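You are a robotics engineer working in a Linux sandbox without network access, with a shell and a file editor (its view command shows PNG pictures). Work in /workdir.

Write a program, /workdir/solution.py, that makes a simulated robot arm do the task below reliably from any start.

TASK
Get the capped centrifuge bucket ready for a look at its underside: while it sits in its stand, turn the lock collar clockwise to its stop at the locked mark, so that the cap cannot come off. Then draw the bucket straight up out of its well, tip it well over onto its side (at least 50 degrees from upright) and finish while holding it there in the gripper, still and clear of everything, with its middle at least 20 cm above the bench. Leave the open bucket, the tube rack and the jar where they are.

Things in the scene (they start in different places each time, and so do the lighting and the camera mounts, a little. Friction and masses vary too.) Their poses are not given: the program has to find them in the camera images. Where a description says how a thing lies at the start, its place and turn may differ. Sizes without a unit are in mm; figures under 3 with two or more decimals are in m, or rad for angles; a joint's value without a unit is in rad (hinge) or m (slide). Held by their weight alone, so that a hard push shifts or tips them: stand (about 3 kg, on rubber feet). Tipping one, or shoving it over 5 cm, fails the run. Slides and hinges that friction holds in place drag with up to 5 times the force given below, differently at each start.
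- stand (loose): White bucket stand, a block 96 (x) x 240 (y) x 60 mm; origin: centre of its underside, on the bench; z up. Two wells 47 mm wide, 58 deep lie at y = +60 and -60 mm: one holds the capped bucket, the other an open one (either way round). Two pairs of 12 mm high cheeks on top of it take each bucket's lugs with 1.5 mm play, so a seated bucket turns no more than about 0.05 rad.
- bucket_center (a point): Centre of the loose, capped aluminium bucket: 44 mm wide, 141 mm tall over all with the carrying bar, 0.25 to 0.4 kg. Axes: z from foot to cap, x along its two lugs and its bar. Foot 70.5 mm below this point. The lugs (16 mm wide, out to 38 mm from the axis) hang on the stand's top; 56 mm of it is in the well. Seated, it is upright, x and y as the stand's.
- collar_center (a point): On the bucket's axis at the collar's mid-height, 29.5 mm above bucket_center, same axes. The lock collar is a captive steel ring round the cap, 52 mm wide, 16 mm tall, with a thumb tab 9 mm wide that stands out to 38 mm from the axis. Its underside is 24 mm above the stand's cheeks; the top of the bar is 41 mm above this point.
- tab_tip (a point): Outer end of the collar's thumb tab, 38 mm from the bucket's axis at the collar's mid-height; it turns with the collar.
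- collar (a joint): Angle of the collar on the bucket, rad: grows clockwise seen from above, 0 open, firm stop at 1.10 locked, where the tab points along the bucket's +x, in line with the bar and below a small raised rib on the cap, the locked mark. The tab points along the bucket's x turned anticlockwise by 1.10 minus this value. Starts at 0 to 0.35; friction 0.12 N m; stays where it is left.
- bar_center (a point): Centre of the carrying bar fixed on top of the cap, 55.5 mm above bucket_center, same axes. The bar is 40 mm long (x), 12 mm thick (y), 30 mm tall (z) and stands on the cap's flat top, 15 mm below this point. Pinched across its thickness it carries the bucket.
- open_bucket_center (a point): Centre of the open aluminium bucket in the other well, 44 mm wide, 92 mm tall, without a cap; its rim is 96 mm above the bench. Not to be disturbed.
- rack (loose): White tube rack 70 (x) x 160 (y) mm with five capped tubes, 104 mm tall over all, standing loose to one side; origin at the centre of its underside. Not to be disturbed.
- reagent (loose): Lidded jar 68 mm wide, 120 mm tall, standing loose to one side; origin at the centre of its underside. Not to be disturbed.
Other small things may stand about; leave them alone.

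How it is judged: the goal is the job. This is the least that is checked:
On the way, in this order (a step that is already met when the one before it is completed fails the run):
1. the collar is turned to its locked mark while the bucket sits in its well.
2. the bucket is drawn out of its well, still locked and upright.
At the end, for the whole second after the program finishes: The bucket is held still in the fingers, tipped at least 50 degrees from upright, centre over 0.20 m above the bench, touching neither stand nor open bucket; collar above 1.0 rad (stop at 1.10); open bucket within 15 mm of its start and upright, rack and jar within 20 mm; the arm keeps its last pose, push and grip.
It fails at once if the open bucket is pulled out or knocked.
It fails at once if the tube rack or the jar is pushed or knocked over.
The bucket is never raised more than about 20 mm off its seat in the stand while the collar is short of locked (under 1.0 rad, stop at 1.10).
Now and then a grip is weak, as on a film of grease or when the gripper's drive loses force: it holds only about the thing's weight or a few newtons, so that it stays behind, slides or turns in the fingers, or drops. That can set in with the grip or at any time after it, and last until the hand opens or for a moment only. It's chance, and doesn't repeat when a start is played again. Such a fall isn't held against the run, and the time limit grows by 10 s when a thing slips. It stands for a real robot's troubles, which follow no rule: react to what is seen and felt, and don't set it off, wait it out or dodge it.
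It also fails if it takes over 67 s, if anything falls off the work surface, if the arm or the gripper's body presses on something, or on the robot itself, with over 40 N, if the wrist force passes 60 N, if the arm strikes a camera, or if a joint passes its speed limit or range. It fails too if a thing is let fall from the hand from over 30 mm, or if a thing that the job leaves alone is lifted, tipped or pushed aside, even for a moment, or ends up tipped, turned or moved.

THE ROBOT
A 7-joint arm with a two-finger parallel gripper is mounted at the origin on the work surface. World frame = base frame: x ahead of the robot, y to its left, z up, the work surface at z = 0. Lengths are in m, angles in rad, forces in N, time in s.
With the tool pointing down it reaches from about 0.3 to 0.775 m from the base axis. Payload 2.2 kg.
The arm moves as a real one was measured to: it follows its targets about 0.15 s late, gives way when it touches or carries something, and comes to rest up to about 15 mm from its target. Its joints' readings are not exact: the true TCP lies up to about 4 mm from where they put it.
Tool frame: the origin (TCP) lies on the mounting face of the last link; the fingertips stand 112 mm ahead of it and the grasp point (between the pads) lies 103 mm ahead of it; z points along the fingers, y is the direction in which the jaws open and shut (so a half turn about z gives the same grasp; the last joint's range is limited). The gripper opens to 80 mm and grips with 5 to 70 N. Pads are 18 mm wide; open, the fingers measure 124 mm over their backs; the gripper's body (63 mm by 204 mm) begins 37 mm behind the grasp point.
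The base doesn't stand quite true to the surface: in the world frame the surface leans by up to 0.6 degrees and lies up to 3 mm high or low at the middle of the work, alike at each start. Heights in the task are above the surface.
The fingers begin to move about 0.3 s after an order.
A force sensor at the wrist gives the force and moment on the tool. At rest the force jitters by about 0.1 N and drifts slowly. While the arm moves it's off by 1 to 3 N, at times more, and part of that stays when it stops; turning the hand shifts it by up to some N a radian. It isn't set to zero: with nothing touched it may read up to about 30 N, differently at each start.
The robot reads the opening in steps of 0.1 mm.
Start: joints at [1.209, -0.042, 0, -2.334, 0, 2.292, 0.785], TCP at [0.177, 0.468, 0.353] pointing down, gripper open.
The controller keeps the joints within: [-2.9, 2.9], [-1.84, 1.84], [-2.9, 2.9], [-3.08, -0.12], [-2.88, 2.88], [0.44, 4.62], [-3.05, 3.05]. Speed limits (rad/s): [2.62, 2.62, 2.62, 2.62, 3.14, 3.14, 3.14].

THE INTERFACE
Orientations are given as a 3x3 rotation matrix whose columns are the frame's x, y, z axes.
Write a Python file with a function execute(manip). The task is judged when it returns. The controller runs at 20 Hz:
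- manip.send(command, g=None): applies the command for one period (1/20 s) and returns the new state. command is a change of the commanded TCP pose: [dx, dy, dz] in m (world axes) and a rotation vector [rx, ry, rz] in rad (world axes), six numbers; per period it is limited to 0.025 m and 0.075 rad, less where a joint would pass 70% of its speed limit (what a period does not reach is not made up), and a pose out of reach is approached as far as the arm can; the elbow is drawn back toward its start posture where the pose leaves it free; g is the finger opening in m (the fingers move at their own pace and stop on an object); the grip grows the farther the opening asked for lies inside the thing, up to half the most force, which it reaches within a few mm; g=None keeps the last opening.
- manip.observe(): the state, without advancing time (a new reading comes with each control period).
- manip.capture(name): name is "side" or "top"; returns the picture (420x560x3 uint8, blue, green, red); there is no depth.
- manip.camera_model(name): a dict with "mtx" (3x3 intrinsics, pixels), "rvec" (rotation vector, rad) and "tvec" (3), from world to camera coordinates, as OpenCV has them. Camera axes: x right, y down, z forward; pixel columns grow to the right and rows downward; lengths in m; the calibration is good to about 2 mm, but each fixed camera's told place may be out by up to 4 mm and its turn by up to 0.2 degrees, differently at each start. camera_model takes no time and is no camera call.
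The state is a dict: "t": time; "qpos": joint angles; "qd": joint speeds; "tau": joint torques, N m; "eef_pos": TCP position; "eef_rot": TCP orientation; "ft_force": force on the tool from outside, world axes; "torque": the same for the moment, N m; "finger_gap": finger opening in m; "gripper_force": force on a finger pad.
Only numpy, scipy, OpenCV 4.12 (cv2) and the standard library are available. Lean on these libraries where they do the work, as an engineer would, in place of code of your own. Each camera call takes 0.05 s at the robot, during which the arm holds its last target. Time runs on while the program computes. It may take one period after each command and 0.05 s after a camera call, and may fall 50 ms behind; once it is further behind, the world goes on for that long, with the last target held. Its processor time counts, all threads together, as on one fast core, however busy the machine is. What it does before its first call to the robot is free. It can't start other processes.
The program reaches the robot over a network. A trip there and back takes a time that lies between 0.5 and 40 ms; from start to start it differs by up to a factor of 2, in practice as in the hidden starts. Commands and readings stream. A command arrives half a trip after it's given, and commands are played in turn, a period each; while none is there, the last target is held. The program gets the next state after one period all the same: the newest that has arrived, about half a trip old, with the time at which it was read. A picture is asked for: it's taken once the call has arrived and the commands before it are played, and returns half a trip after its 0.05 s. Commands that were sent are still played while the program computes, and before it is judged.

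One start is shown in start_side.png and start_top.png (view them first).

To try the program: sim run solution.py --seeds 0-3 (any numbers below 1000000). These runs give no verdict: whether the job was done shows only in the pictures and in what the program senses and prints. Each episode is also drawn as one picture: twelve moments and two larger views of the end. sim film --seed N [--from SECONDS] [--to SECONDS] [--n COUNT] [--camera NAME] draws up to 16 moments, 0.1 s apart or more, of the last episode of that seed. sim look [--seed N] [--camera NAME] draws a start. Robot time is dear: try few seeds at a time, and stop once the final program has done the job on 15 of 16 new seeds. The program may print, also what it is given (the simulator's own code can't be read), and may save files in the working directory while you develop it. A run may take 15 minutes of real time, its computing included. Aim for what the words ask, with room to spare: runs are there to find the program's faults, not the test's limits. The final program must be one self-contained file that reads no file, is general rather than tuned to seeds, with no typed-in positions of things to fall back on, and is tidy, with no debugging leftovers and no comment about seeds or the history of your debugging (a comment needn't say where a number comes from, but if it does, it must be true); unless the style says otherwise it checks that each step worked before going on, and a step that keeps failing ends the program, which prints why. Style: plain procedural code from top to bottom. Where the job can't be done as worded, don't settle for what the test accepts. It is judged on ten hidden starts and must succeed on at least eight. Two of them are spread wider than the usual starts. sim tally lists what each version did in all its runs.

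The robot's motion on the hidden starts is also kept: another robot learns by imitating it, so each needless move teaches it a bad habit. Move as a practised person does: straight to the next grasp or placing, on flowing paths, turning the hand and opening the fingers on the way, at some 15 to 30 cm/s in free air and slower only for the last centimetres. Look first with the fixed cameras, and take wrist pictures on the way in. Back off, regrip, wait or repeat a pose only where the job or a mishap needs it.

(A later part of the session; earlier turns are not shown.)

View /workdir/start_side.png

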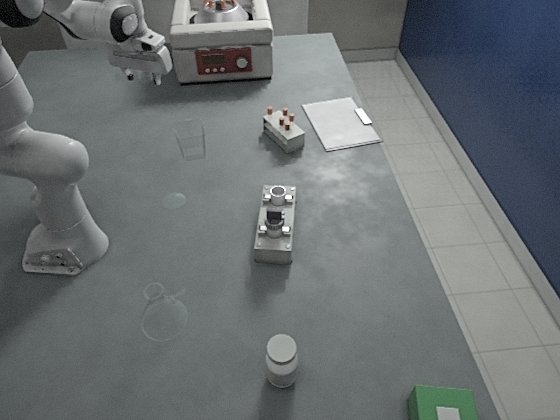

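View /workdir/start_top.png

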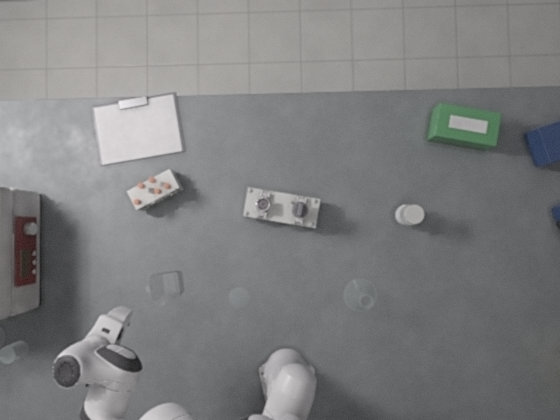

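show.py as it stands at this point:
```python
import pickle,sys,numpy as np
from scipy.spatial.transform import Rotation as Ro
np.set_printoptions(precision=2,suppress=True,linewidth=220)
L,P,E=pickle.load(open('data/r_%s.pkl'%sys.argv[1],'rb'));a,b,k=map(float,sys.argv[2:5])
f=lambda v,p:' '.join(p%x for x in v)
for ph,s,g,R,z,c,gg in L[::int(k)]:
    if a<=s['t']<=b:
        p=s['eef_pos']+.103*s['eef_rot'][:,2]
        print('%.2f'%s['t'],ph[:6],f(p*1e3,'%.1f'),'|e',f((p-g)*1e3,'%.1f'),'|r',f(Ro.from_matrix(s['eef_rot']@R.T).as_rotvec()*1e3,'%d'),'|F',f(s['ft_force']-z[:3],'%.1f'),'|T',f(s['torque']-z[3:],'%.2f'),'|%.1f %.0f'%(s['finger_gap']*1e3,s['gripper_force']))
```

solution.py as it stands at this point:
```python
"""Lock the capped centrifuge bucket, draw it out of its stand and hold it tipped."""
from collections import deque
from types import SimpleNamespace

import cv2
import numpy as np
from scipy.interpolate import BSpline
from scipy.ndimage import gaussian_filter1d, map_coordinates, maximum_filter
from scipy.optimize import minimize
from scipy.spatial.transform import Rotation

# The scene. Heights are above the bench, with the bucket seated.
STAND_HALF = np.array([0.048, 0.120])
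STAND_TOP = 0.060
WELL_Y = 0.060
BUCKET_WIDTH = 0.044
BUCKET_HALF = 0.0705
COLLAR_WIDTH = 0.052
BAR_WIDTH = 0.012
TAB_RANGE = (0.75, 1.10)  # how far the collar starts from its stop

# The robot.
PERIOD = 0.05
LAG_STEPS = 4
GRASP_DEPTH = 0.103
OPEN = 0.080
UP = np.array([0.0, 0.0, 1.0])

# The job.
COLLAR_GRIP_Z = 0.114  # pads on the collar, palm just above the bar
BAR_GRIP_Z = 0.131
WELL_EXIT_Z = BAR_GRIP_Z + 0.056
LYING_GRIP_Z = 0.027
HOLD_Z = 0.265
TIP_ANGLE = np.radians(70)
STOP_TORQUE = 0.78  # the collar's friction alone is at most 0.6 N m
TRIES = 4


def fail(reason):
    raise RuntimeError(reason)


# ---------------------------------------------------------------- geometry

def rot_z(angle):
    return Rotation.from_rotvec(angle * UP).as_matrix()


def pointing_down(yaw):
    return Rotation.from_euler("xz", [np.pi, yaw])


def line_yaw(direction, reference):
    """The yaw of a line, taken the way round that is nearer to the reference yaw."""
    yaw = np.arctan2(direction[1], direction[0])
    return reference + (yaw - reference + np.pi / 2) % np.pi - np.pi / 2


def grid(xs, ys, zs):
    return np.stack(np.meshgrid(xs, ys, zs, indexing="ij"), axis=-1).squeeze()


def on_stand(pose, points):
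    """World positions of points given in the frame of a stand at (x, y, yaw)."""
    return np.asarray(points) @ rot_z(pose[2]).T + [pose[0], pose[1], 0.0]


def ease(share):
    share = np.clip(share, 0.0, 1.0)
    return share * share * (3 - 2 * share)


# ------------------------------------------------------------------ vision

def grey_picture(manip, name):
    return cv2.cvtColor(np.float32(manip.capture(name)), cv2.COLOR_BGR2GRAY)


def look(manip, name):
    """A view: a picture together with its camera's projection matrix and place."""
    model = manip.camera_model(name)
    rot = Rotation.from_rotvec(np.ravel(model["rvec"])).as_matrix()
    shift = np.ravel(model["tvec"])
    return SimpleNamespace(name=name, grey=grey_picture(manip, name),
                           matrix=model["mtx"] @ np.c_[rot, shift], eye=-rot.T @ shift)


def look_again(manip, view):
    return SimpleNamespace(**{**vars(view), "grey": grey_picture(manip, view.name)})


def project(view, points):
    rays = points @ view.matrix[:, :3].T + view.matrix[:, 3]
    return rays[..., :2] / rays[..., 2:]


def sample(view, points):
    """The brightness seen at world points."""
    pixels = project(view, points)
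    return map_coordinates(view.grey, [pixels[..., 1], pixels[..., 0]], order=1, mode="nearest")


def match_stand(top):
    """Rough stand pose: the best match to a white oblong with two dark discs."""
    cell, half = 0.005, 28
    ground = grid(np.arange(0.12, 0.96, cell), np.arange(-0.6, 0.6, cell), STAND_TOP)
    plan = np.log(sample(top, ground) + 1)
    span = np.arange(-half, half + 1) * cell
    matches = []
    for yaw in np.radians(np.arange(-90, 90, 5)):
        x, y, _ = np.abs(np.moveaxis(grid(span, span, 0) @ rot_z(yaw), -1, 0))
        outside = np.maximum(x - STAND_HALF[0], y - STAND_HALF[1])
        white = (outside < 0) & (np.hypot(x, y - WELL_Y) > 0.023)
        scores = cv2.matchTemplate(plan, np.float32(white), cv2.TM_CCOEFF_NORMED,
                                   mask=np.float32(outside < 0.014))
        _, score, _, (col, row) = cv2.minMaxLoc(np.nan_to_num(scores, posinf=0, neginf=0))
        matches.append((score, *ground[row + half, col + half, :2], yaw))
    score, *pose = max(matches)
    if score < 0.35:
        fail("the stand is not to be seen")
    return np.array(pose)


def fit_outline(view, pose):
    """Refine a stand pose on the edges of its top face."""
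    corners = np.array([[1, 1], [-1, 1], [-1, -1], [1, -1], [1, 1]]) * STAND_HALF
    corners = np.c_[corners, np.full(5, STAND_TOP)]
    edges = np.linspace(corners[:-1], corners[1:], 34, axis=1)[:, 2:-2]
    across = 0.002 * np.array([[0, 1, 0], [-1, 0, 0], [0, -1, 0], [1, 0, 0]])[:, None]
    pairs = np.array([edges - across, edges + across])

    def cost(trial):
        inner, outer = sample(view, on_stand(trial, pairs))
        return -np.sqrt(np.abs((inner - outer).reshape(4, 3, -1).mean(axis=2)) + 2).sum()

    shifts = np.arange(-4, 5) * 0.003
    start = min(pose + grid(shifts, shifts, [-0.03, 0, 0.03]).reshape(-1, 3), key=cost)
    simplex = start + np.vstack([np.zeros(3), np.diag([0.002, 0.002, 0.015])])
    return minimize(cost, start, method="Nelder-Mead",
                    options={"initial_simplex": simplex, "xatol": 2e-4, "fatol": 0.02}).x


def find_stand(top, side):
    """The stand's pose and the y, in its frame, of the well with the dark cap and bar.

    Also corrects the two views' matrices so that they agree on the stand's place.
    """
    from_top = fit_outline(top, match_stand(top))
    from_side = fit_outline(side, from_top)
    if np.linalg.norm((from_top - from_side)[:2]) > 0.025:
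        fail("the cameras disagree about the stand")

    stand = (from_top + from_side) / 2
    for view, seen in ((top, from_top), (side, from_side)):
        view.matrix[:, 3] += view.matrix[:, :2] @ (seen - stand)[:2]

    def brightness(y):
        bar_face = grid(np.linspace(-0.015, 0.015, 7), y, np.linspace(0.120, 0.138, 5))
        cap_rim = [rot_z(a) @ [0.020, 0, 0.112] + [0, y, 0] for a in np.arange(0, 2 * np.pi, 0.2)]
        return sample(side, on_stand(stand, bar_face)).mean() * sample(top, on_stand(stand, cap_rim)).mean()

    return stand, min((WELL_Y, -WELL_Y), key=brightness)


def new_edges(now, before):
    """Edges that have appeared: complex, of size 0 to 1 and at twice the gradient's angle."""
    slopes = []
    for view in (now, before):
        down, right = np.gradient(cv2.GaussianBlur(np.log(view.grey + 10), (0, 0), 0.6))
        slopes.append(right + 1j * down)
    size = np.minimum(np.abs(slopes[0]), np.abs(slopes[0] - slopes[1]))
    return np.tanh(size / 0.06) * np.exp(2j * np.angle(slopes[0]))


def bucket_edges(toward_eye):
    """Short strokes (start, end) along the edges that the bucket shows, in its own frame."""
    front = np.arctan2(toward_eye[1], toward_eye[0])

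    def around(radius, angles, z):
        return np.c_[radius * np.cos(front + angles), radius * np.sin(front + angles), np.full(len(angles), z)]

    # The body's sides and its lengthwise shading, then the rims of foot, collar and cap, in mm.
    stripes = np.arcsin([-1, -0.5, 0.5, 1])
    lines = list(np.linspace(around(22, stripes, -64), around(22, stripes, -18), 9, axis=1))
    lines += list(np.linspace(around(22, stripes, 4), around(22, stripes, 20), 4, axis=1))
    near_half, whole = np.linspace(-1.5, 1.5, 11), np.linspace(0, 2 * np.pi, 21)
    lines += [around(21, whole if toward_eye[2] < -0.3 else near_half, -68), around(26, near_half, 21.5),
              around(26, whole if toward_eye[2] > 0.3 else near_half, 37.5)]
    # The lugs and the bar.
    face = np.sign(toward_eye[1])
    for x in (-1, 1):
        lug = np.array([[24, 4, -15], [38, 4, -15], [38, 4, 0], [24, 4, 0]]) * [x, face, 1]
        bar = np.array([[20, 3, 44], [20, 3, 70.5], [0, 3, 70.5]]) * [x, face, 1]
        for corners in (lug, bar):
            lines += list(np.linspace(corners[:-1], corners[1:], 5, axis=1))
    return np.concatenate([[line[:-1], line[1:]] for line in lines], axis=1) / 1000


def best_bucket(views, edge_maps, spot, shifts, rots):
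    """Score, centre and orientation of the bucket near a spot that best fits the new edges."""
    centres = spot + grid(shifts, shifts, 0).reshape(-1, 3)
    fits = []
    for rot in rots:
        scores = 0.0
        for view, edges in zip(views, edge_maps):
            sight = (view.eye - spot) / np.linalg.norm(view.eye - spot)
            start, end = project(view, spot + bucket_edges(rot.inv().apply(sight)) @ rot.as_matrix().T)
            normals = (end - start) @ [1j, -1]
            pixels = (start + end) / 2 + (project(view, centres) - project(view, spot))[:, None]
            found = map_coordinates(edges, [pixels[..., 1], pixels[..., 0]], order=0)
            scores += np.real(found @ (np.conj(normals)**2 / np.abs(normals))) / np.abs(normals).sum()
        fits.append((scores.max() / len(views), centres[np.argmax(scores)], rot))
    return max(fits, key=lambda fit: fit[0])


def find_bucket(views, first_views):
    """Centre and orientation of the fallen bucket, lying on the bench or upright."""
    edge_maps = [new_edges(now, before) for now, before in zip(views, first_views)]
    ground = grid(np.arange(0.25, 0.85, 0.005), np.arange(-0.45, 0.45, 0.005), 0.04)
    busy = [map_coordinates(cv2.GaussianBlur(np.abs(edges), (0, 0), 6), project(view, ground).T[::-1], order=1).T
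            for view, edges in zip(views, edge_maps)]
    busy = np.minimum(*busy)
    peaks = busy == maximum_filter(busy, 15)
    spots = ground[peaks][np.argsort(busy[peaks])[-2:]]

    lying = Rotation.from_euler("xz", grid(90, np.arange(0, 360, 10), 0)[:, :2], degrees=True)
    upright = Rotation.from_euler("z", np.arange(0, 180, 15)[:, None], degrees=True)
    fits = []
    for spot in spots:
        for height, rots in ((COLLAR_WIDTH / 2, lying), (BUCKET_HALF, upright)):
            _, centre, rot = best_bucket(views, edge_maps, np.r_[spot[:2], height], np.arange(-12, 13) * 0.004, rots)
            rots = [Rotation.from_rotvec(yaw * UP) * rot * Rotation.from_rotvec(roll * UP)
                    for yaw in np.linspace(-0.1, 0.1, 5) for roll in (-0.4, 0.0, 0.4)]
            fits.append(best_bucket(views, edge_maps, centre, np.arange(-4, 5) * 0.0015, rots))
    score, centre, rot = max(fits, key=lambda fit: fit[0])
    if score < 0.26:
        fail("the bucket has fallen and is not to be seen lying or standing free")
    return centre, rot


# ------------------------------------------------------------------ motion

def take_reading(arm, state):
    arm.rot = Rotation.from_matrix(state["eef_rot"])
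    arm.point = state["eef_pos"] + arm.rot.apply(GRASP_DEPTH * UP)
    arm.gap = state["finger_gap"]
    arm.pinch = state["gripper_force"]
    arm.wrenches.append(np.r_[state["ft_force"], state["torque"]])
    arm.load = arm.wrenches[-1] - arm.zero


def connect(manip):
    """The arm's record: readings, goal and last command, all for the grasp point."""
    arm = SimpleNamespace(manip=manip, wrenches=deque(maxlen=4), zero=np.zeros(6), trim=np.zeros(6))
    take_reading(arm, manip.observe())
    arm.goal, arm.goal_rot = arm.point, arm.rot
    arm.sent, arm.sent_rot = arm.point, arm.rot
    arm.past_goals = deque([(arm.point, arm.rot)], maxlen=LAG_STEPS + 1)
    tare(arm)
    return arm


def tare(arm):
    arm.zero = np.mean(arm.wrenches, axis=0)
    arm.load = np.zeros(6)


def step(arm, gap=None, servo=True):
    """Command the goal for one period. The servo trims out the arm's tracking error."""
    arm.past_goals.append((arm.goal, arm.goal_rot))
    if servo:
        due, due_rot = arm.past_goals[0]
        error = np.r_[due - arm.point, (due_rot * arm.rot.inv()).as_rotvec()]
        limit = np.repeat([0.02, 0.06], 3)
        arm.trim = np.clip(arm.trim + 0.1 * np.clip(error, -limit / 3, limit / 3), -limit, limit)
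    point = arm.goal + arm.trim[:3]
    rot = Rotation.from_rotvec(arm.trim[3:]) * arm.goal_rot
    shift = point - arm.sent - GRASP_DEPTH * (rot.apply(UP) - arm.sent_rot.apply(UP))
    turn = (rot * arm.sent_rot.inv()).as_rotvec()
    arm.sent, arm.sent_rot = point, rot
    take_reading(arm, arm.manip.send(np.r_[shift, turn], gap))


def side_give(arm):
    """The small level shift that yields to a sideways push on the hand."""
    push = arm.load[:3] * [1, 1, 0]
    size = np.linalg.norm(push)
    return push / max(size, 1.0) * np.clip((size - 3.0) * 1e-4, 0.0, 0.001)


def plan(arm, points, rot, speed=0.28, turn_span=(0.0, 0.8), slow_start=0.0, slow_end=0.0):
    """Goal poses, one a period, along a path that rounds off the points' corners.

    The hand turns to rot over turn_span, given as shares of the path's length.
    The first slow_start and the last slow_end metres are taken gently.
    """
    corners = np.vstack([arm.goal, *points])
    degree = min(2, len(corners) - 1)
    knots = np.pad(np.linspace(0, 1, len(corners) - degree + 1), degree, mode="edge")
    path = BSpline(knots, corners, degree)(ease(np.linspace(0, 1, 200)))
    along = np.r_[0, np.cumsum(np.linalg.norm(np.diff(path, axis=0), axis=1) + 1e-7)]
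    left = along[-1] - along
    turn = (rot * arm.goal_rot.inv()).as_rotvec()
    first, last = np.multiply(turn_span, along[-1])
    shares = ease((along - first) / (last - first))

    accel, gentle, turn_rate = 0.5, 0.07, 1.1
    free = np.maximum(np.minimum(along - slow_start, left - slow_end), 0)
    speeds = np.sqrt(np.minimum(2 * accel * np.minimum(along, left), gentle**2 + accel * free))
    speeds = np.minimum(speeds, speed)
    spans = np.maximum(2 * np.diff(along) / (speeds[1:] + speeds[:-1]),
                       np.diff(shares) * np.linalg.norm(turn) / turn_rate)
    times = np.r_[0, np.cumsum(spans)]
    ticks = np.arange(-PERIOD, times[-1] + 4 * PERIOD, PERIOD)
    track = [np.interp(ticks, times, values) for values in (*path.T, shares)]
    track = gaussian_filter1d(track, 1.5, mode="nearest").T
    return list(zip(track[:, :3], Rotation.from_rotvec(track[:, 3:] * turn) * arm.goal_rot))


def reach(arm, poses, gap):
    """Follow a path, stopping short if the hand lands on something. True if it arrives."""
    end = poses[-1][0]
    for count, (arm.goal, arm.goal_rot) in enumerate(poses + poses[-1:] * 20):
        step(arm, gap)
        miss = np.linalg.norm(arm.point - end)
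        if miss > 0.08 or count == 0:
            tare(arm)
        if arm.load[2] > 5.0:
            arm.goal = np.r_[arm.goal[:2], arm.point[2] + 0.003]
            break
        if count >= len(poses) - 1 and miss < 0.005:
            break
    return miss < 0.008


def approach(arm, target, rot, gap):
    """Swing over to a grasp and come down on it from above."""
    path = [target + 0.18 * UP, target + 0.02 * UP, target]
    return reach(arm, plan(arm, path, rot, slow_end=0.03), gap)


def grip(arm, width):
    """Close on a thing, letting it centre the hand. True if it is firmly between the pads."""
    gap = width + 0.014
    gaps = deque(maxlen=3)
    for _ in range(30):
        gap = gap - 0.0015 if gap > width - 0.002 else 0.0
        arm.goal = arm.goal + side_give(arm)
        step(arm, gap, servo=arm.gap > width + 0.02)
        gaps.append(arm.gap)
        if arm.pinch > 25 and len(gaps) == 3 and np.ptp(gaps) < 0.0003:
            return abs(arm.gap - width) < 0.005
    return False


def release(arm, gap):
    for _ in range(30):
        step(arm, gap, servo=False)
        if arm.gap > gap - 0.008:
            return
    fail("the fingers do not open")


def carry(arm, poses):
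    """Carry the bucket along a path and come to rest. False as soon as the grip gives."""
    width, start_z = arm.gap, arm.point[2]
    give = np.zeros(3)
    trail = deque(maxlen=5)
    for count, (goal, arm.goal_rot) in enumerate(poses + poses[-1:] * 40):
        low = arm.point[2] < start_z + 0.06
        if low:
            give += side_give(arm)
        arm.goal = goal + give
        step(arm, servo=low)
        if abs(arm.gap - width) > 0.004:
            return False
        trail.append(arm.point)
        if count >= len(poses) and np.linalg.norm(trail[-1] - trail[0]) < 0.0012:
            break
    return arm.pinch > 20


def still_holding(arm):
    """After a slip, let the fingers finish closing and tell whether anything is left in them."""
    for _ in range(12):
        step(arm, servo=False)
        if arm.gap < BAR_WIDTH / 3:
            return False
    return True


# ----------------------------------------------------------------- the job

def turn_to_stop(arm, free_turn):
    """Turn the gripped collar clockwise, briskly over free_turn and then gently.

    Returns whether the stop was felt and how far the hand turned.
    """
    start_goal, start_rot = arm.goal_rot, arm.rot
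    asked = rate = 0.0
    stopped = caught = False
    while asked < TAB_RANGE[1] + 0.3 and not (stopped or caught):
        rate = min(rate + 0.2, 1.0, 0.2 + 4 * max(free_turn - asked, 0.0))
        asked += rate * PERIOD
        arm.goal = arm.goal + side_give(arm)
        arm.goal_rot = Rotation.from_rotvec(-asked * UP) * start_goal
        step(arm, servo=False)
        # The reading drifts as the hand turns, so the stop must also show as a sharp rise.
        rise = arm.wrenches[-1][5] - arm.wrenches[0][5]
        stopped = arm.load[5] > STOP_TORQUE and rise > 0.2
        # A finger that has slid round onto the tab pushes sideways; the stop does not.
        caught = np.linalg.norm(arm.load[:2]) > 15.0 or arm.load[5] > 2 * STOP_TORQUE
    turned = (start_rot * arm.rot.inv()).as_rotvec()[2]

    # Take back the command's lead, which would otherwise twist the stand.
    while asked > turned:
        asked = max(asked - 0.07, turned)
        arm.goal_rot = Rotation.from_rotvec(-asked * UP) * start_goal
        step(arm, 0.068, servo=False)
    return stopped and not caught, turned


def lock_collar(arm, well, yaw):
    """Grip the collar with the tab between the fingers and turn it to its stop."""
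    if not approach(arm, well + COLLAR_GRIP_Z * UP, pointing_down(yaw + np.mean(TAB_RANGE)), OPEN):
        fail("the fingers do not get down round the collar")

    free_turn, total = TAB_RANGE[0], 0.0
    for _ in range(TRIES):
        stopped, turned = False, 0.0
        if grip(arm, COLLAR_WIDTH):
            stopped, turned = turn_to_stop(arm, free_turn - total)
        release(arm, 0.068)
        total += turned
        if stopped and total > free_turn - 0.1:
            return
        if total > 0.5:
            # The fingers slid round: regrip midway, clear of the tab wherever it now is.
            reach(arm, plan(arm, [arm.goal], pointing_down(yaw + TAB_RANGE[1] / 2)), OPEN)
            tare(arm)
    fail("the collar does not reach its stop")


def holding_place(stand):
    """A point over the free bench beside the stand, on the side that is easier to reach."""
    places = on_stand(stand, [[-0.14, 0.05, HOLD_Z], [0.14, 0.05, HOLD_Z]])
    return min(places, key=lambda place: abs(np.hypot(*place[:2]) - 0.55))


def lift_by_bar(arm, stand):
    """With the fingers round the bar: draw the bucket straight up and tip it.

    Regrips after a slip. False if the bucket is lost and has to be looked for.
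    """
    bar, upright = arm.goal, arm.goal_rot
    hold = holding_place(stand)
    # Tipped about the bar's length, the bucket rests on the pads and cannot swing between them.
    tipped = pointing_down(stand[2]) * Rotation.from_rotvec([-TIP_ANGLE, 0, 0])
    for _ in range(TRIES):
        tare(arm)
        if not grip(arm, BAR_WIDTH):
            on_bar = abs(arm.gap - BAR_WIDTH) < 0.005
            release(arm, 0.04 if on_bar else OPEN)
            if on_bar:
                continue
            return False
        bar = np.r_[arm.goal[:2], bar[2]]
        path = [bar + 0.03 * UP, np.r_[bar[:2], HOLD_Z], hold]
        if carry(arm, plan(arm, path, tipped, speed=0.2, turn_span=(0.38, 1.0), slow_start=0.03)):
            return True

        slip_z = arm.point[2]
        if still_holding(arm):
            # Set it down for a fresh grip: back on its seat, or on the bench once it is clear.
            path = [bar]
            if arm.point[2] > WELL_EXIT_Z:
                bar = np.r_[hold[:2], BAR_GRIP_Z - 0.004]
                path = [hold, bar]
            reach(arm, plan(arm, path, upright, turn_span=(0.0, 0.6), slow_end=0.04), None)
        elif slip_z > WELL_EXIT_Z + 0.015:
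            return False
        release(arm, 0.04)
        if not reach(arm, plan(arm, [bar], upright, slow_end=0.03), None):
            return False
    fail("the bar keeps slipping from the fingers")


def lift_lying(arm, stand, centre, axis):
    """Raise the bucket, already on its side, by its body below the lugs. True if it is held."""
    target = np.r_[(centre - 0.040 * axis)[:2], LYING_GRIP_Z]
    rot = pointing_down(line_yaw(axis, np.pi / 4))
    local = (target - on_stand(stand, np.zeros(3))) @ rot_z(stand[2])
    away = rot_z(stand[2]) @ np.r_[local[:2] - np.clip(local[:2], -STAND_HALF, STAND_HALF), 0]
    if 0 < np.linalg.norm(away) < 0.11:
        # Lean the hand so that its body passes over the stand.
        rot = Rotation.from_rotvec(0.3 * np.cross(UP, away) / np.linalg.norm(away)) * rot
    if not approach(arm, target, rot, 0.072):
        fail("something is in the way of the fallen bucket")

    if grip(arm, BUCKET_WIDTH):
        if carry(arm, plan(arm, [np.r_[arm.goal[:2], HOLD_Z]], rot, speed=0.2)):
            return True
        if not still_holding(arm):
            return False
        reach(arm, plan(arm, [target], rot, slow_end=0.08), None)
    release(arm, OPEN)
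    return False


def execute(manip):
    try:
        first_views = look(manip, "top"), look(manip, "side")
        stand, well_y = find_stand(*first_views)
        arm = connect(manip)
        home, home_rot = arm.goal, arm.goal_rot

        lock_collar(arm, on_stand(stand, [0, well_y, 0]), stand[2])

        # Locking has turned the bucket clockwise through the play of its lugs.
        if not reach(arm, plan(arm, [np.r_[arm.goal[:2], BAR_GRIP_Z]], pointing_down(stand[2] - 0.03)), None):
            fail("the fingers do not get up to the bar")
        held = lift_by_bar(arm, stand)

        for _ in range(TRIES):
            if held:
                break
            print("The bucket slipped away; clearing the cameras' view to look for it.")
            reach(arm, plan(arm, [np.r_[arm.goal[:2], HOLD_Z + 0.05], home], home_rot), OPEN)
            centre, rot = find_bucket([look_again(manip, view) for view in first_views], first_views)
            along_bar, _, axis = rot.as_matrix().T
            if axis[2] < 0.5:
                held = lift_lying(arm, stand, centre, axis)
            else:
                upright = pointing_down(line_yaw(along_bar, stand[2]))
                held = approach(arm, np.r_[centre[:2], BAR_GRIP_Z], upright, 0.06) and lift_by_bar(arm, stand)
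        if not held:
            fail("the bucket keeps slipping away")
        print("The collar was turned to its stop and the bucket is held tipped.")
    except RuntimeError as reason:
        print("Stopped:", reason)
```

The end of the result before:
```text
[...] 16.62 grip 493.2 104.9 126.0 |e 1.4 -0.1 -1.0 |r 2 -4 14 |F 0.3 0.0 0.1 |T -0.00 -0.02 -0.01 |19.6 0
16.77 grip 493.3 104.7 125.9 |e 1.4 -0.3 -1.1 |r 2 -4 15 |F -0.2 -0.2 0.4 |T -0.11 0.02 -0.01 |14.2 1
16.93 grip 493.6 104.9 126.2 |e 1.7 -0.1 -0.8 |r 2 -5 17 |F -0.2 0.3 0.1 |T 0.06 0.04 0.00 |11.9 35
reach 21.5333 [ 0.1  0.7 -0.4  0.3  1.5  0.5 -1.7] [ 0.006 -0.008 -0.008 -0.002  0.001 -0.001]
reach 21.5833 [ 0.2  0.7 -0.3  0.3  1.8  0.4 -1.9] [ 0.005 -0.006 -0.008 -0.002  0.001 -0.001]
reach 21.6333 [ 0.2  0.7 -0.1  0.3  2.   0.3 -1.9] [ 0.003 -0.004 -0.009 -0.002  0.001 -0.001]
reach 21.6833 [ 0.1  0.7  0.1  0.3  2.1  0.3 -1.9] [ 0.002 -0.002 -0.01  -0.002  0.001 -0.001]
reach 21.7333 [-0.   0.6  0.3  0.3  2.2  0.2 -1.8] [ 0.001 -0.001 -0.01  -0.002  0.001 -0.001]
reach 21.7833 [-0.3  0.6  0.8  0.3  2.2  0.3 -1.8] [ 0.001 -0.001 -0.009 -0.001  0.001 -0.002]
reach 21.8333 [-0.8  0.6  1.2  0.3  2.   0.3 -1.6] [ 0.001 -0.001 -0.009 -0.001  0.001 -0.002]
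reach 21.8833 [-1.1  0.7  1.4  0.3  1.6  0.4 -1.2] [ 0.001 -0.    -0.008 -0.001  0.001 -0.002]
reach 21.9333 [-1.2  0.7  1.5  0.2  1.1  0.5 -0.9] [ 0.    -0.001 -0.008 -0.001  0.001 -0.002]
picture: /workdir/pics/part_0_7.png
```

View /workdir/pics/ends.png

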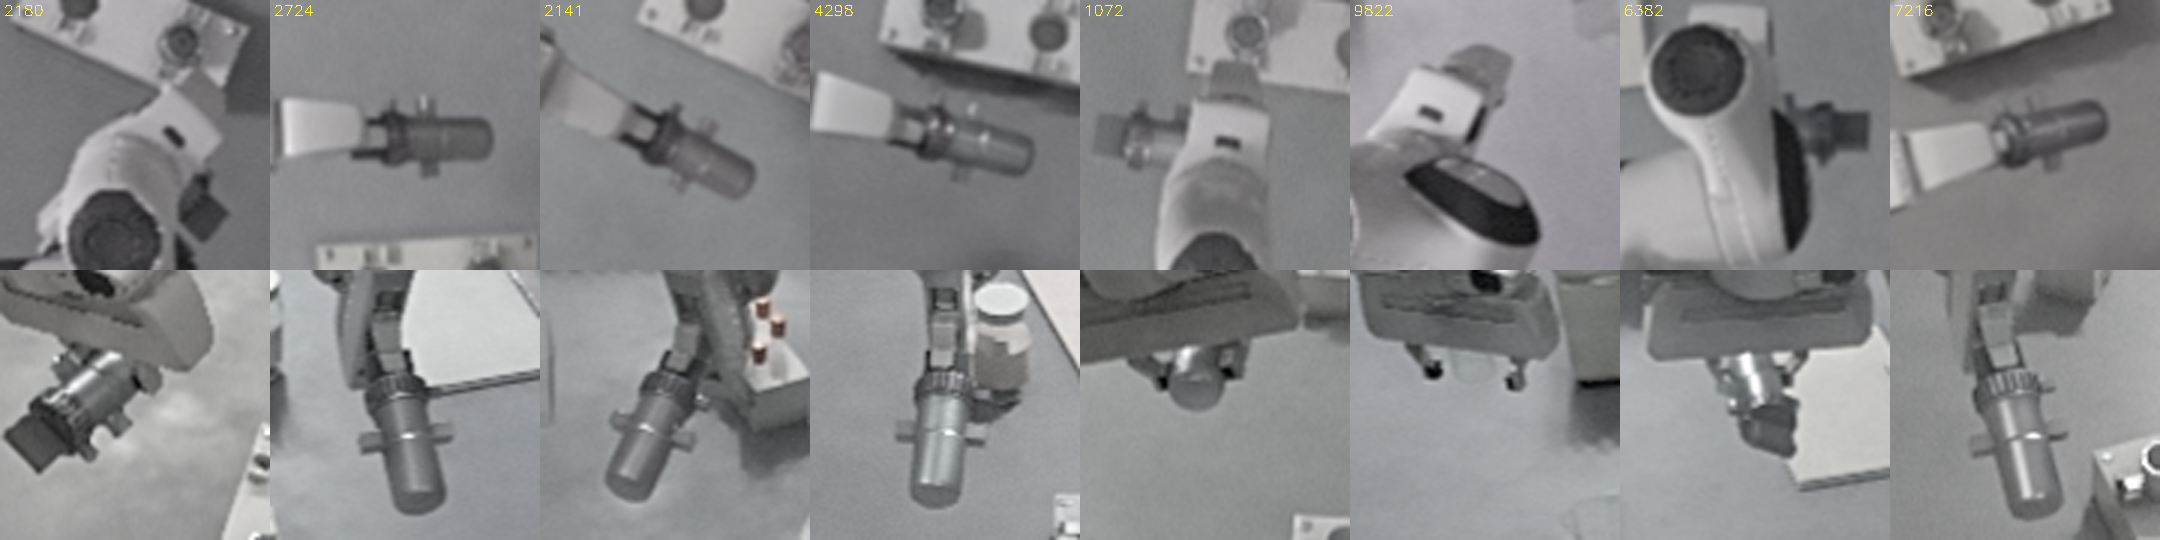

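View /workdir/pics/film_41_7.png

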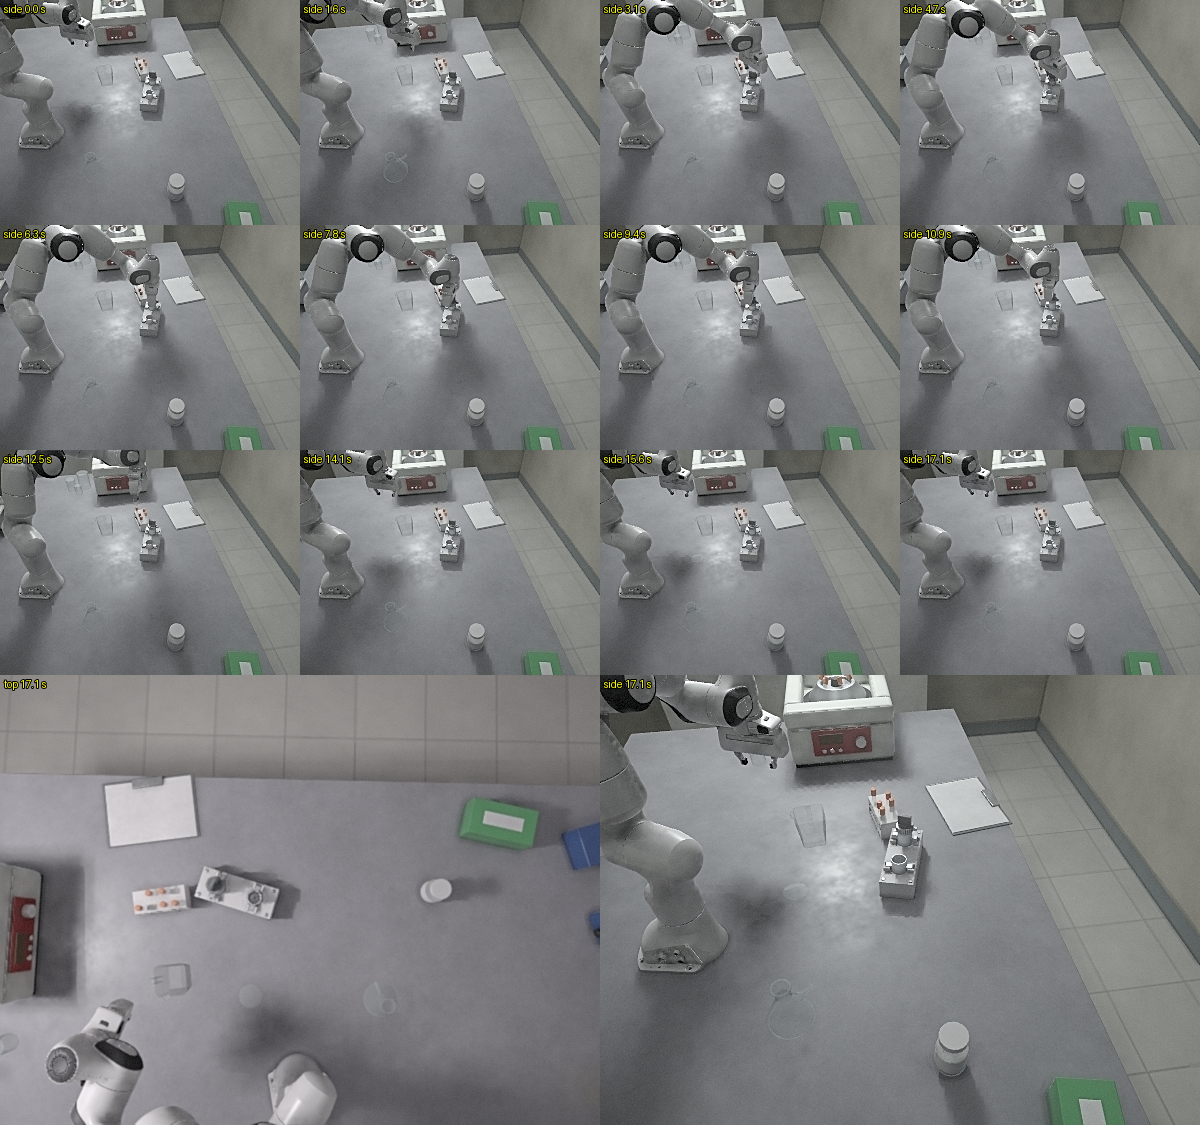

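```bash
cd /workdir; python3 - <<'E'
s=open('solution.py').read()
def rep(a,b):
    global s
    assert a in s,a
    s=s.replace(a,b)
rep('''def new_edges''','''def back_in_well(views, first_views, well):
    """Whether the space over the well looks as it did with the bucket seated in it."""
    span = np.linspace(-0.03, 0.03, 13)
    space = well + grid(span, span, np.linspace(0.09, 0.14, 6))
    return all(np.corrcoef(sample(now, space).ravel(), sample(before, space).ravel())[0, 1] > 0.6
               for now, before in zip(views, first_views))


def new_edges''')
rep("if abs(arm.gap - width) > 0.004:","if abs(arm.gap - width) > 0.004 or arm.pinch < 15:")
rep("    return arm.pinch > 20","    return True")
rep('''            if arm.point[2] > WELL_EXIT_Z:
                bar = np.r_[hold[:2], BAR_GRIP_Z - 0.004]
                path = [hold, bar]
            reach(arm, plan(arm, path, upright, turn_span=(0.0, 0.6), slow_end=0.04), None)''','''            if arm.point[2] > WELL_EXIT_Z:
                bar = np.r_[hold[:2], BENCH_BAR_GRIP_Z]
                path = [np.r_[arm.goal[:2], HOLD_Z], hold, bar]
            reach(arm, plan(arm, path, upright, turn_span=(0.0, 0.5), slow_end=0.07), None)''')
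rep("WELL_EXIT_Z = BAR","BENCH_BAR_GRIP_Z = BAR_GRIP_Z - 0.004\nWELL_EXIT_Z = BAR")
a=s.index("    local = (target");b=s.index("    if not approach(arm, target, rot, 0.072)")
s=s[:a]+'''    body = target + rot.apply(grid([-0.032, 0.032], np.linspace(-0.102, 0.102, 9), 0).reshape(-1, 3))
    local = (body - on_stand(stand, np.zeros(3))) @ rot_z(stand[2])
    if np.any(np.all(np.abs(local[:, :2]) < STAND_HALF + 0.008, axis=1)):
        # Lean the hand away so that its body passes over the stand.
        middle = local.mean(axis=0)[:2]
        away = middle - np.clip(middle, -STAND_HALF, STAND_HALF)
        rot = Rotation.from_rotvec(0.25 * rot_z(stand[2] + np.arctan2(away[1], away[0]))[:, 1]) * rot
'''+s[b:]
rep("[[-0.14, 0.05, HOLD_Z], [0.14, 0.05, HOLD_Z]]","[[-0.15, 0.05, HOLD_Z], [0.15, 0.05, HOLD_Z]]")
rep("- 0.55))","- 0.54))")
s=s[:s.index("def execute")]+'''def execute(manip):
    try:
        first_views = look(manip, "top"), look(manip, "side")
        stand, well_y = find_stand(*first_views)
        well = on_stand(stand, [0, well_y, 0])
        arm = connect(manip)
        home, home_rot = arm.goal, arm.goal_rot

        lock_collar(arm, well, stand[2])

        # Locking has centred the hand and turned the bucket through the play of its lugs.
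        seated_bar, seated_rot = np.r_[arm.goal[:2], BAR_GRIP_Z], pointing_down(stand[2] - 0.03)
        if not reach(arm, plan(arm, [seated_bar], seated_rot), None):
            fail("the fingers do not get up to the bar")
        held = lift_by_bar(arm, stand)

        for _ in range(TRIES):
            if held:
                break
            print("The bucket slipped away; clearing the cameras' view to look for it.")
            reach(arm, plan(arm, [np.r_[arm.goal[:2], HOLD_Z + 0.05], home], home_rot), OPEN)
            views = [look_again(manip, view) for view in first_views]
            if back_in_well(views, first_views, well):
                held = approach(arm, seated_bar, seated_rot, 0.05) and lift_by_bar(arm, stand)
                continue
            centre, rot = find_bucket(views, first_views)
            along_bar, _, axis = rot.as_matrix().T
            if axis[2] < 0.5:
                held = lift_lying(arm, stand, centre, axis)
            else:
                bar, upright = np.r_[centre[:2], BENCH_BAR_GRIP_Z], pointing_down(line_yaw(along_bar, stand[2]))
                held = approach(arm, bar, upright, 0.06) and lift_by_bar(arm, stand)
        if not held:
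            fail("the bucket keeps slipping away")
        print("The collar was turned to its stop and the bucket is held tipped.")
    except RuntimeError as reason:
        print("Stopped:", reason)
'''
open('solution.py','w').write(s)
E
python3 - <<'E'
import pickle,glob
from solution import *
class Mm:
    def __init__(s,p):s.p=p
    def capture(s,n):return s.p[2]
    def camera_model(s,n):return s.p[3]
for f in sorted(glob.glob('drops/*')):
    L,P,E=pickle.load(open(f,'rb'));V=[look(Mm(p),'') for p in P[:4]]
    st,y=find_stand(*V[:2]);V[2].matrix=V[0].matrix;V[3].matrix=V[1].matrix
    w=on_stand(st,[0,y,0]);sp=np.linspace(-.03,.03,13);g=w+grid(sp,sp,np.linspace(.09,.14,6))
    print(f,back_in_well(V[2:],V[:2],w),[round(float(np.corrcoef(sample(V[i],g).ravel(),sample(V[i+2],g).ravel())[0,1]),2) for i in(0,1)])
E
cat solution.py harness.txt fault.txt > dev.py; sed -i "s/a.point\[2\]>.145/a.point[2]>.15/" dev.py; sim run dev.py --seeds 6-8 | grep -v -e printed -e drawn
```

```text
drops/a1072.pkl False [0.23, -0.06]
drops/a2141.pkl False [0.71, -0.03]
drops/a2180.pkl False [0.47, -0.08]
drops/a2724.pkl False [0.21, 0.07]
drops/a4298.pkl False [0.62, -0.06]
drops/a9822.pkl False [0.76, 0.11]
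drops/b1072.pkl False [0.27, -0.05]
drops/b2180.pkl False [0.59, -0.08]
drops/b6382.pkl False [0.62, -0.13]
drops/b9822.pkl True [0.96, 0.61]
seed 6: ran (34.29 s, 0.87 s of it while the program computed)
  peaks (forces smoothed over 0.04 s; joint_speed as a share of its limit): {'wrist_N': 4.27, 'joint_speed': 0.44}
    fault 0.03
    0.3 find_stand (array([ 0.573, -0.135, -0.122]), -0.06)
    5.8 grip True
    9.2 turn_to_stop (True, 1.1256533934572588)
    11.4 grip True
    12.9 carry False
    18.6 grip False
    The bucket slipped away; clearing the cameras' view to look for it.
    24.9 find_bucket (array([ 0.384, -0.008,  0.026]), array([-0.295,  0.956,  0.   ]))
    30.6 grip True
    32.8 carry True
    32.8 lift_lying True
    The collar was turned to its stop and the bucket is held tipped.
    log r_1072
seed 7: ran (20.93 s, 1.18 s of it while the program computed)
  peaks (forces smoothed over 0.04 s; joint_speed as a share of its limit): {'wrist_N': 8.98, 'joint_speed': 0.3}
    fault early
    0.3 find_stand (array([ 0.562,  0.203, -0.268]), 0.06)
    4.7 grip True
    8.0 turn_to_stop (True, 1.1040748600050798)
    10.2 grip True
    11.2 carry False
    14.3 grip False
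    The bucket slipped away; clearing the cameras' view to look for it.
    Stopped: the bucket has fallen and is not to be seen lying or standing free
    log r_9822
seed 8: ran (26.0 s, 1.12 s of it while the program computed)
  peaks (forces smoothed over 0.04 s; joint_speed as a share of its limit): {'wrist_N': 5.01, 'joint_speed': 0.43}
    fault 0.9
    0.3 find_stand (array([0.467, 0.098, 0.287]), -0.06)
    5.0 grip True
    8.3 turn_to_stop (True, 1.1085704587830518)
    10.5 grip True
    12.8 carry False
    The bucket slipped away; clearing the cameras' view to look for it.
    17.6 find_bucket (array([0.599, 0.037, 0.026]), array([ 0.5  , -0.866,  0.   ]))
    22.4 grip True
    24.5 carry True
    24.5 lift_lying True
    The collar was turned to its stop and the bucket is held tipped.
    log r_6382
3 run
```

```bash
cd /workdir; for k in 1072 9822 6382; do cp data/r_$k.pkl drops/c$k.pkl; done; echo 7; python3 show.py 9822 11 14.4 2; echo 6; python3 show.py 1072 12.7 14 2; python3 - <<'E'
import pickle,cv2,numpy as np
T=[]
for f in('b','c'):
    L,P,E=pickle.load(open(f'drops/{f}9822.pkl','rb'))
    T.append(np.hstack([P[i][2][165:235,170:240] for i in(0,2)]+[P[i][2][120:190,240:310] for i in(1,3)]))
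cv2.imwrite('pics/w.png',cv2.resize(np.vstack(T),None,fx=5,fy=5,interpolation=cv2.INTER_CUBIC))
E
```

View /workdir/pics/w.png

```text
7
11.09 carry 577.7 259.9 172.5 |e 0.0 -1.4 -21.6 |r 1 2 6 |F -0.2 -0.3 -4.7 |T -0.02 -0.00 -0.00 |11.9 34
11.19 carry 577.7 260.3 184.4 |e 0.9 -1.2 -25.4 |r 2 2 8 |F -0.9 0.3 -4.1 |T -0.02 -0.00 -0.01 |11.9 34
11.29 still_ 578.3 261.1 199.3 |e 3.1 -0.7 -18.8 |r 7 0 9 |F -0.9 -0.6 -1.1 |T -0.00 -0.02 -0.01 |13.5 0
11.39 still_ 578.2 262.0 218.3 |e 3.0 0.2 0.3 |r 8 -2 12 |F -0.1 0.6 0.6 |T 0.00 -0.06 -0.01 |13.9 0
11.49 still_ 576.0 261.9 230.7 |e 0.8 0.1 12.7 |r 8 -1 14 |F -0.5 0.1 1.5 |T -0.01 0.01 -0.01 |14.0 0
11.59 still_ 575.0 261.5 232.2 |e -0.2 -0.3 14.1 |r 6 1 15 |F -0.1 -0.5 0.2 |T -0.01 -0.03 -0.01 |14.0 0
11.69 still_ 574.1 261.0 229.7 |e -1.1 -0.8 11.7 |r 4 5 16 |F -0.5 -0.2 -0.3 |T -0.01 -0.02 0.00 |10.6 0
11.79 still_ 573.8 260.8 228.5 |e -1.3 -1.0 10.4 |r 2 6 16 |F -0.0 -0.3 -0.6 |T -0.00 -0.02 -0.00 |2.4 0
11.89 releas 573.8 260.8 228.4 |e -1.4 -1.0 10.3 |r 2 7 16 |F -0.4 0.0 -0.3 |T 0.01 -0.03 -0.00 |0.5 0
11.99 releas 573.8 260.8 228.4 |e -1.3 -1.0 10.3 |r 2 6 16 |F -0.1 -0.0 -0.3 |T -0.00 -0.02 -0.00 |0.5 0
12.09 releas 573.8 260.8 228.4 |e -1.4 -1.0 10.3 |r 2 6 16 |F -0.2 -0.2 -0.1 |T -0.00 -0.03 -0.00 |0.5 0
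12.19 releas 573.8 260.8 228.4 |e -1.4 -1.0 10.3 |r 2 6 16 |F -0.1 -0.3 0.0 |T -0.00 -0.03 -0.00 |3.9 0
12.29 releas 573.8 260.8 228.4 |e -1.4 -1.0 10.3 |r 2 6 16 |F -0.2 -0.3 -0.2 |T -0.01 -0.02 -0.00 |12.9 0
12.39 releas 573.8 260.8 228.4 |e -1.4 -1.0 10.3 |r 2 6 16 |F -0.2 -0.1 -0.1 |T 0.00 -0.02 -0.00 |22.8 0
12.49 releas 573.8 260.8 228.4 |e -1.4 -1.0 10.3 |r 2 6 17 |F -0.1 -0.1 -0.3 |T 0.00 -0.03 -0.00 |32.8 0
12.59 reach 573.8 260.8 228.4 |e -1.4 -1.0 11.0 |r 2 6 17 |F -0.1 0.2 -0.2 |T -0.01 0.00 0.00 |39.0 0
12.69 reach 573.8 260.8 228.3 |e -1.5 -1.0 14.1 |r 2 7 17 |F -0.1 0.1 0.3 |T 0.01 0.00 0.01 |39.9 0
12.79 reach 573.6 260.6 227.2 |e -2.0 -1.1 20.2 |r 1 8 17 |F 0.0 -0.1 0.4 |T 0.00 -0.02 -0.00 |40.0 0
12.89 reach 572.4 260.0 222.9 |e -3.4 -1.7 26.6 |r -3 15 16 |F -0.3 -0.0 0.7 |T 0.00 -0.02 0.00 |40.0 0
12.99 reach 570.5 259.1 214.3 |e -5.6 -2.5 30.2 |r -9 27 13 |F 0.0 0.0 -0.3 |T -0.01 0.03 -0.00 |40.0 0
13.09 reach 570.4 258.8 201.8 |e -6.1 -2.7 28.9 |r -13 30 10 |F -0.1 -0.3 0.2 |T -0.00 0.01 0.00 |40.0 0
13.19 reach 571.5 258.9 186.9 |e -5.3 -2.6 23.2 |r -14 28 7 |F 0.2 -0.4 -1.4 |T 0.00 -0.00 0.00 |40.0 0
13.29 reach 573.1 259.2 172.9 |e -3.8 -2.2 16.8 |r -13 24 4 |F 0.9 -0.5 -1.5 |T 0.00 -0.01 -0.00 |40.0 0
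13.39 reach 575.1 259.8 161.9 |e -2.1 -1.6 12.9 |r -12 19 3 |F -0.3 -0.8 -1.3 |T 0.01 -0.01 0.00 |40.0 0
13.49 reach 576.6 260.3 153.7 |e -0.7 -1.1 11.6 |r -10 14 2 |F 0.5 -0.5 -1.0 |T 0.01 -0.00 -0.00 |40.0 0
13.59 reach 577.6 260.6 146.8 |e 0.1 -0.7 10.9 |r -8 9 1 |F 0.4 -0.4 -1.4 |T 0.00 0.01 0.00 |40.0 0
13.69 reach 578.0 260.8 140.3 |e 0.4 -0.4 8.1 |r -7 6 1 |F 0.0 -0.6 -0.8 |T -0.00 0.03 -0.00 |40.0 0
13.79 reach 579.2 261.8 136.6 |e 1.5 0.6 5.5 |r -3 -1 0 |F 0.1 -0.1 4.9 |T 0.05 0.09 -0.03 |40.0 2
13.89 grip 579.5 262.0 136.7 |e 1.8 0.7 -3.0 |r -2 -2 0 |F -0.8 -0.2 3.0 |T -0.17 0.26 0.01 |40.0 4
13.99 grip 579.5 262.0 136.8 |e 1.9 0.7 -2.9 |r -2 -2 0 |F -1.0 -0.2 1.6 |T -0.21 0.27 -0.00 |40.0 3
14.09 grip 579.6 261.9 137.0 |e 1.9 0.7 -2.7 |r -1 -3 0 |F 0.2 0.2 -2.3 |T -0.06 -0.00 -0.01 |40.0 1
14.19 grip 579.6 261.9 136.9 |e 1.9 0.6 -2.8 |r -1 -2 0 |F -0.1 -0.3 -1.2 |T -0.21 0.06 0.01 |39.7 2
14.29 grip 579.7 262.0 137.0 |e 2.0 0.7 -2.7 |r -1 -3 0 |F 0.5 0.3 -1.7 |T 0.00 -0.09 0.01 |37.3 35
14.39 releas 579.7 262.0 137.0 |e 2.0 0.7 -2.8 |r 0 -2 0 |F 0.1 0.2 -1.4 |T -0.03 -0.07 0.01 |37.3 35
6
12.77 carry 558.3 -183.4 246.7 |e 30.1 -23.7 -6.3 |r 169 -14 17 |F 0.4 -1.9 -2.3 |T -0.11 -0.15 -0.00 |11.9 35
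12.87 carry 547.9 -171.6 255.1 |e 29.4 -21.0 -1.1 |r 219 -10 15 |F -1.5 -0.9 -2.4 |T 0.03 -0.11 -0.02 |11.9 35
12.97 still_ 536.1 -156.2 259.3 |e 22.0 -9.7 2.1 |r 184 1 17 |F -0.4 -0.3 -0.6 |T 0.26 -0.10 -0.03 |15.3 0
13.07 still_ 525.1 -142.1 263.0 |e 11.0 4.3 5.8 |r 85 15 20 |F 0.3 1.2 -1.0 |T 0.42 -0.02 -0.05 |21.0 0
13.17 still_ 518.4 -135.4 265.3 |e 4.3 11.0 8.1 |r 37 14 22 |F -0.1 2.8 -0.8 |T 0.60 -0.07 -0.03 |21.9 0
13.27 still_ 515.4 -139.3 266.8 |e 1.3 7.2 9.6 |r 24 14 21 |F -0.9 0.0 -0.7 |T 0.40 -0.07 -0.03 |22.0 0
13.37 still_ 514.3 -143.6 267.0 |e 0.2 2.9 9.7 |r 21 14 16 |F -0.1 -0.9 -0.2 |T 0.35 -0.15 -0.01 |21.7 0
13.47 still_ 514.1 -144.3 267.0 |e 0.0 2.1 9.8 |r 20 14 15 |F -0.0 0.4 -0.6 |T 0.46 -0.14 -0.02 |14.4 0
13.57 reach 514.1 -144.3 267.0 |e 0.1 2.1 9.6 |r 20 14 15 |F -0.1 -0.0 -0.4 |T 0.41 -0.13 -0.02 |4.7 0
13.67 reach 514.1 -144.3 267.0 |e 0.8 1.3 8.5 |r 19 15 15 |F -0.1 -0.4 -0.0 |T -0.03 0.02 -0.00 |0.6 0
13.77 reach 514.0 -144.6 267.0 |e 3.9 -1.8 6.3 |r 12 16 16 |F 0.1 0.3 0.2 |T 0.00 -0.01 0.00 |0.5 0
13.87 reach 513.4 -144.6 266.3 |e 9.7 -7.9 3.6 |r -5 19 14 |F 0.3 -0.4 0.2 |T -0.02 -0.02 0.01 |0.5 0
13.97 reach 511.5 -143.6 265.1 |e 16.7 -15.3 1.1 |r -42 25 11 |F 0.2 -0.5 -0.8 |T -0.01 -0.04 0.01 |0.5 0
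```

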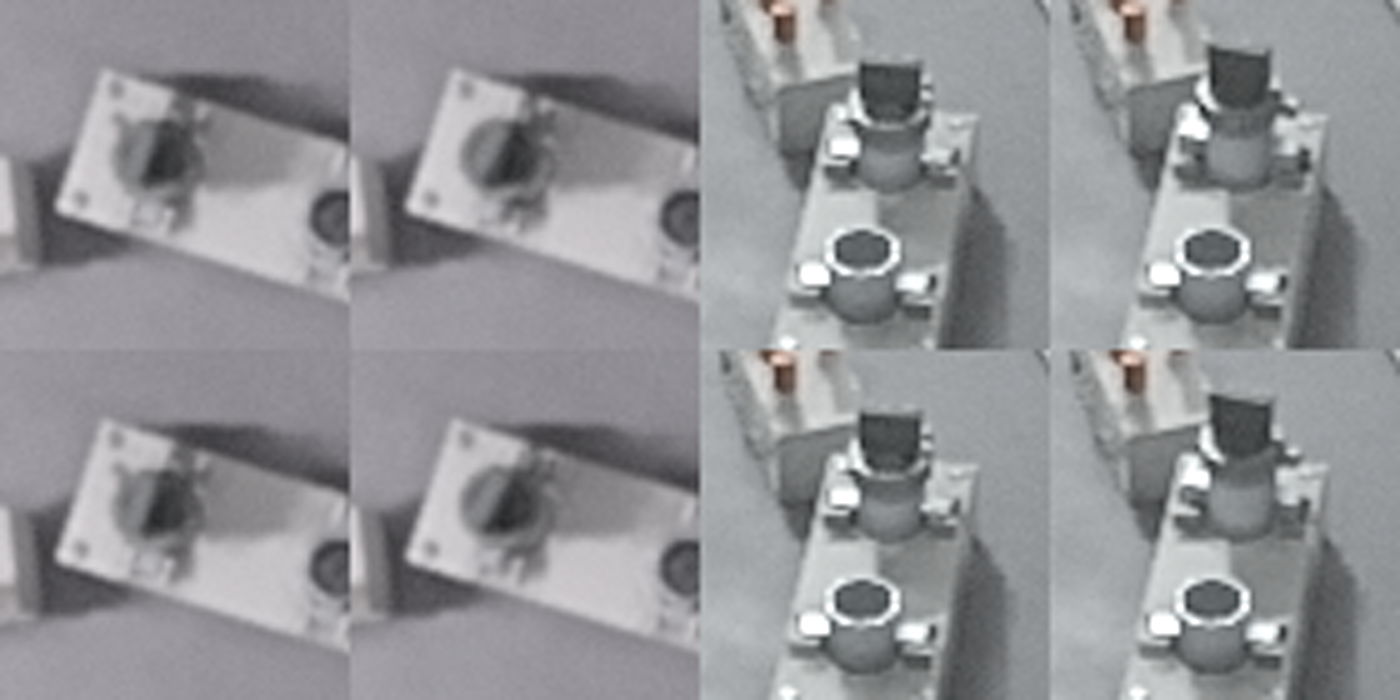

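```bash
cd /workdir; python3 - <<'E'
s=open('solution.py').read()
def rep(a,b):
    global s
    assert a in s,a
    s=s.replace(a,b)
rep("[0, 1] > 0.6","[0, 1] > 0.3")
rep("looks as it did","looks much as it did")
rep("WELL_Y = 0.060\n","WELL_Y = 0.060\nCHEEK_HEIGHT = 0.012\n")
rep('''        if arm.gap < BAR_WIDTH / 3:
            return False
    return True''','''        if arm.gap < BAR_WIDTH / 3:
            return False
    return arm.pinch > 0.5''')
rep('''            on_bar = abs(arm.gap - BAR_WIDTH) < 0.005
            release(arm, 0.04 if on_bar else OPEN)
            if on_bar:
                continue
            return False
''','''            width = arm.gap
            if width < BAR_WIDTH / 3:
                return False
            release(arm, min(width + 0.025, OPEN))
            if width > 2 * BAR_WIDTH:
                if bar[2] > BAR_GRIP_Z + CHEEK_HEIGHT - 0.001:
                    return False
                # The fingers met the cap: the bucket has fallen back with its lugs on the cheeks.
                bar = np.r_[bar[:2], BAR_GRIP_Z + CHEEK_HEIGHT]
                reach(arm, plan(arm, [bar], upright), None)
            continue
''')
open('solution.py','w').write(s)
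E
cat solution.py harness.txt fault.txt > dev.py; sed -i "s/a.point\[2\]>.145/a.point[2]>.15/" dev.py; sim run dev.py --seeds 6-7 | grep -v -e printed -e drawn
```

```text
seed 6: ran (25.34 s, 0.82 s of it while the program computed)
  peaks (forces smoothed over 0.04 s; joint_speed as a share of its limit): {'wrist_N': 4.19, 'joint_speed': 0.71}
    fault 0.03
    0.3 find_stand (array([ 0.573, -0.135, -0.122]), -0.06)
    5.8 grip True
    9.2 turn_to_stop (True, 1.1257100326539045)
    11.4 grip True
    12.9 carry False
    The bucket slipped away; clearing the cameras' view to look for it.
    18.9 find_bucket (array([ 0.422, -0.02 ,  0.026]), array([-0.389,  0.921,  0.   ]))
    Stopped: something is in the way of the fallen bucket
    log r_1072
seed 7: ran (21.33 s, 0.19 s of it while the program computed)
  peaks (forces smoothed over 0.04 s; joint_speed as a share of its limit): {'wrist_N': 8.98, 'joint_speed': 0.34}
    fault early
    0.3 find_stand (array([ 0.562,  0.203, -0.268]), 0.06)
    4.7 grip True
    8.0 turn_to_stop (True, 1.1040748600050798)
    10.2 grip True
    11.2 carry False
    14.3 grip False
    16.4 grip True
    19.8 carry True
    The collar was turned to its stop and the bucket is held tipped.
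    log r_9822
2 run
```

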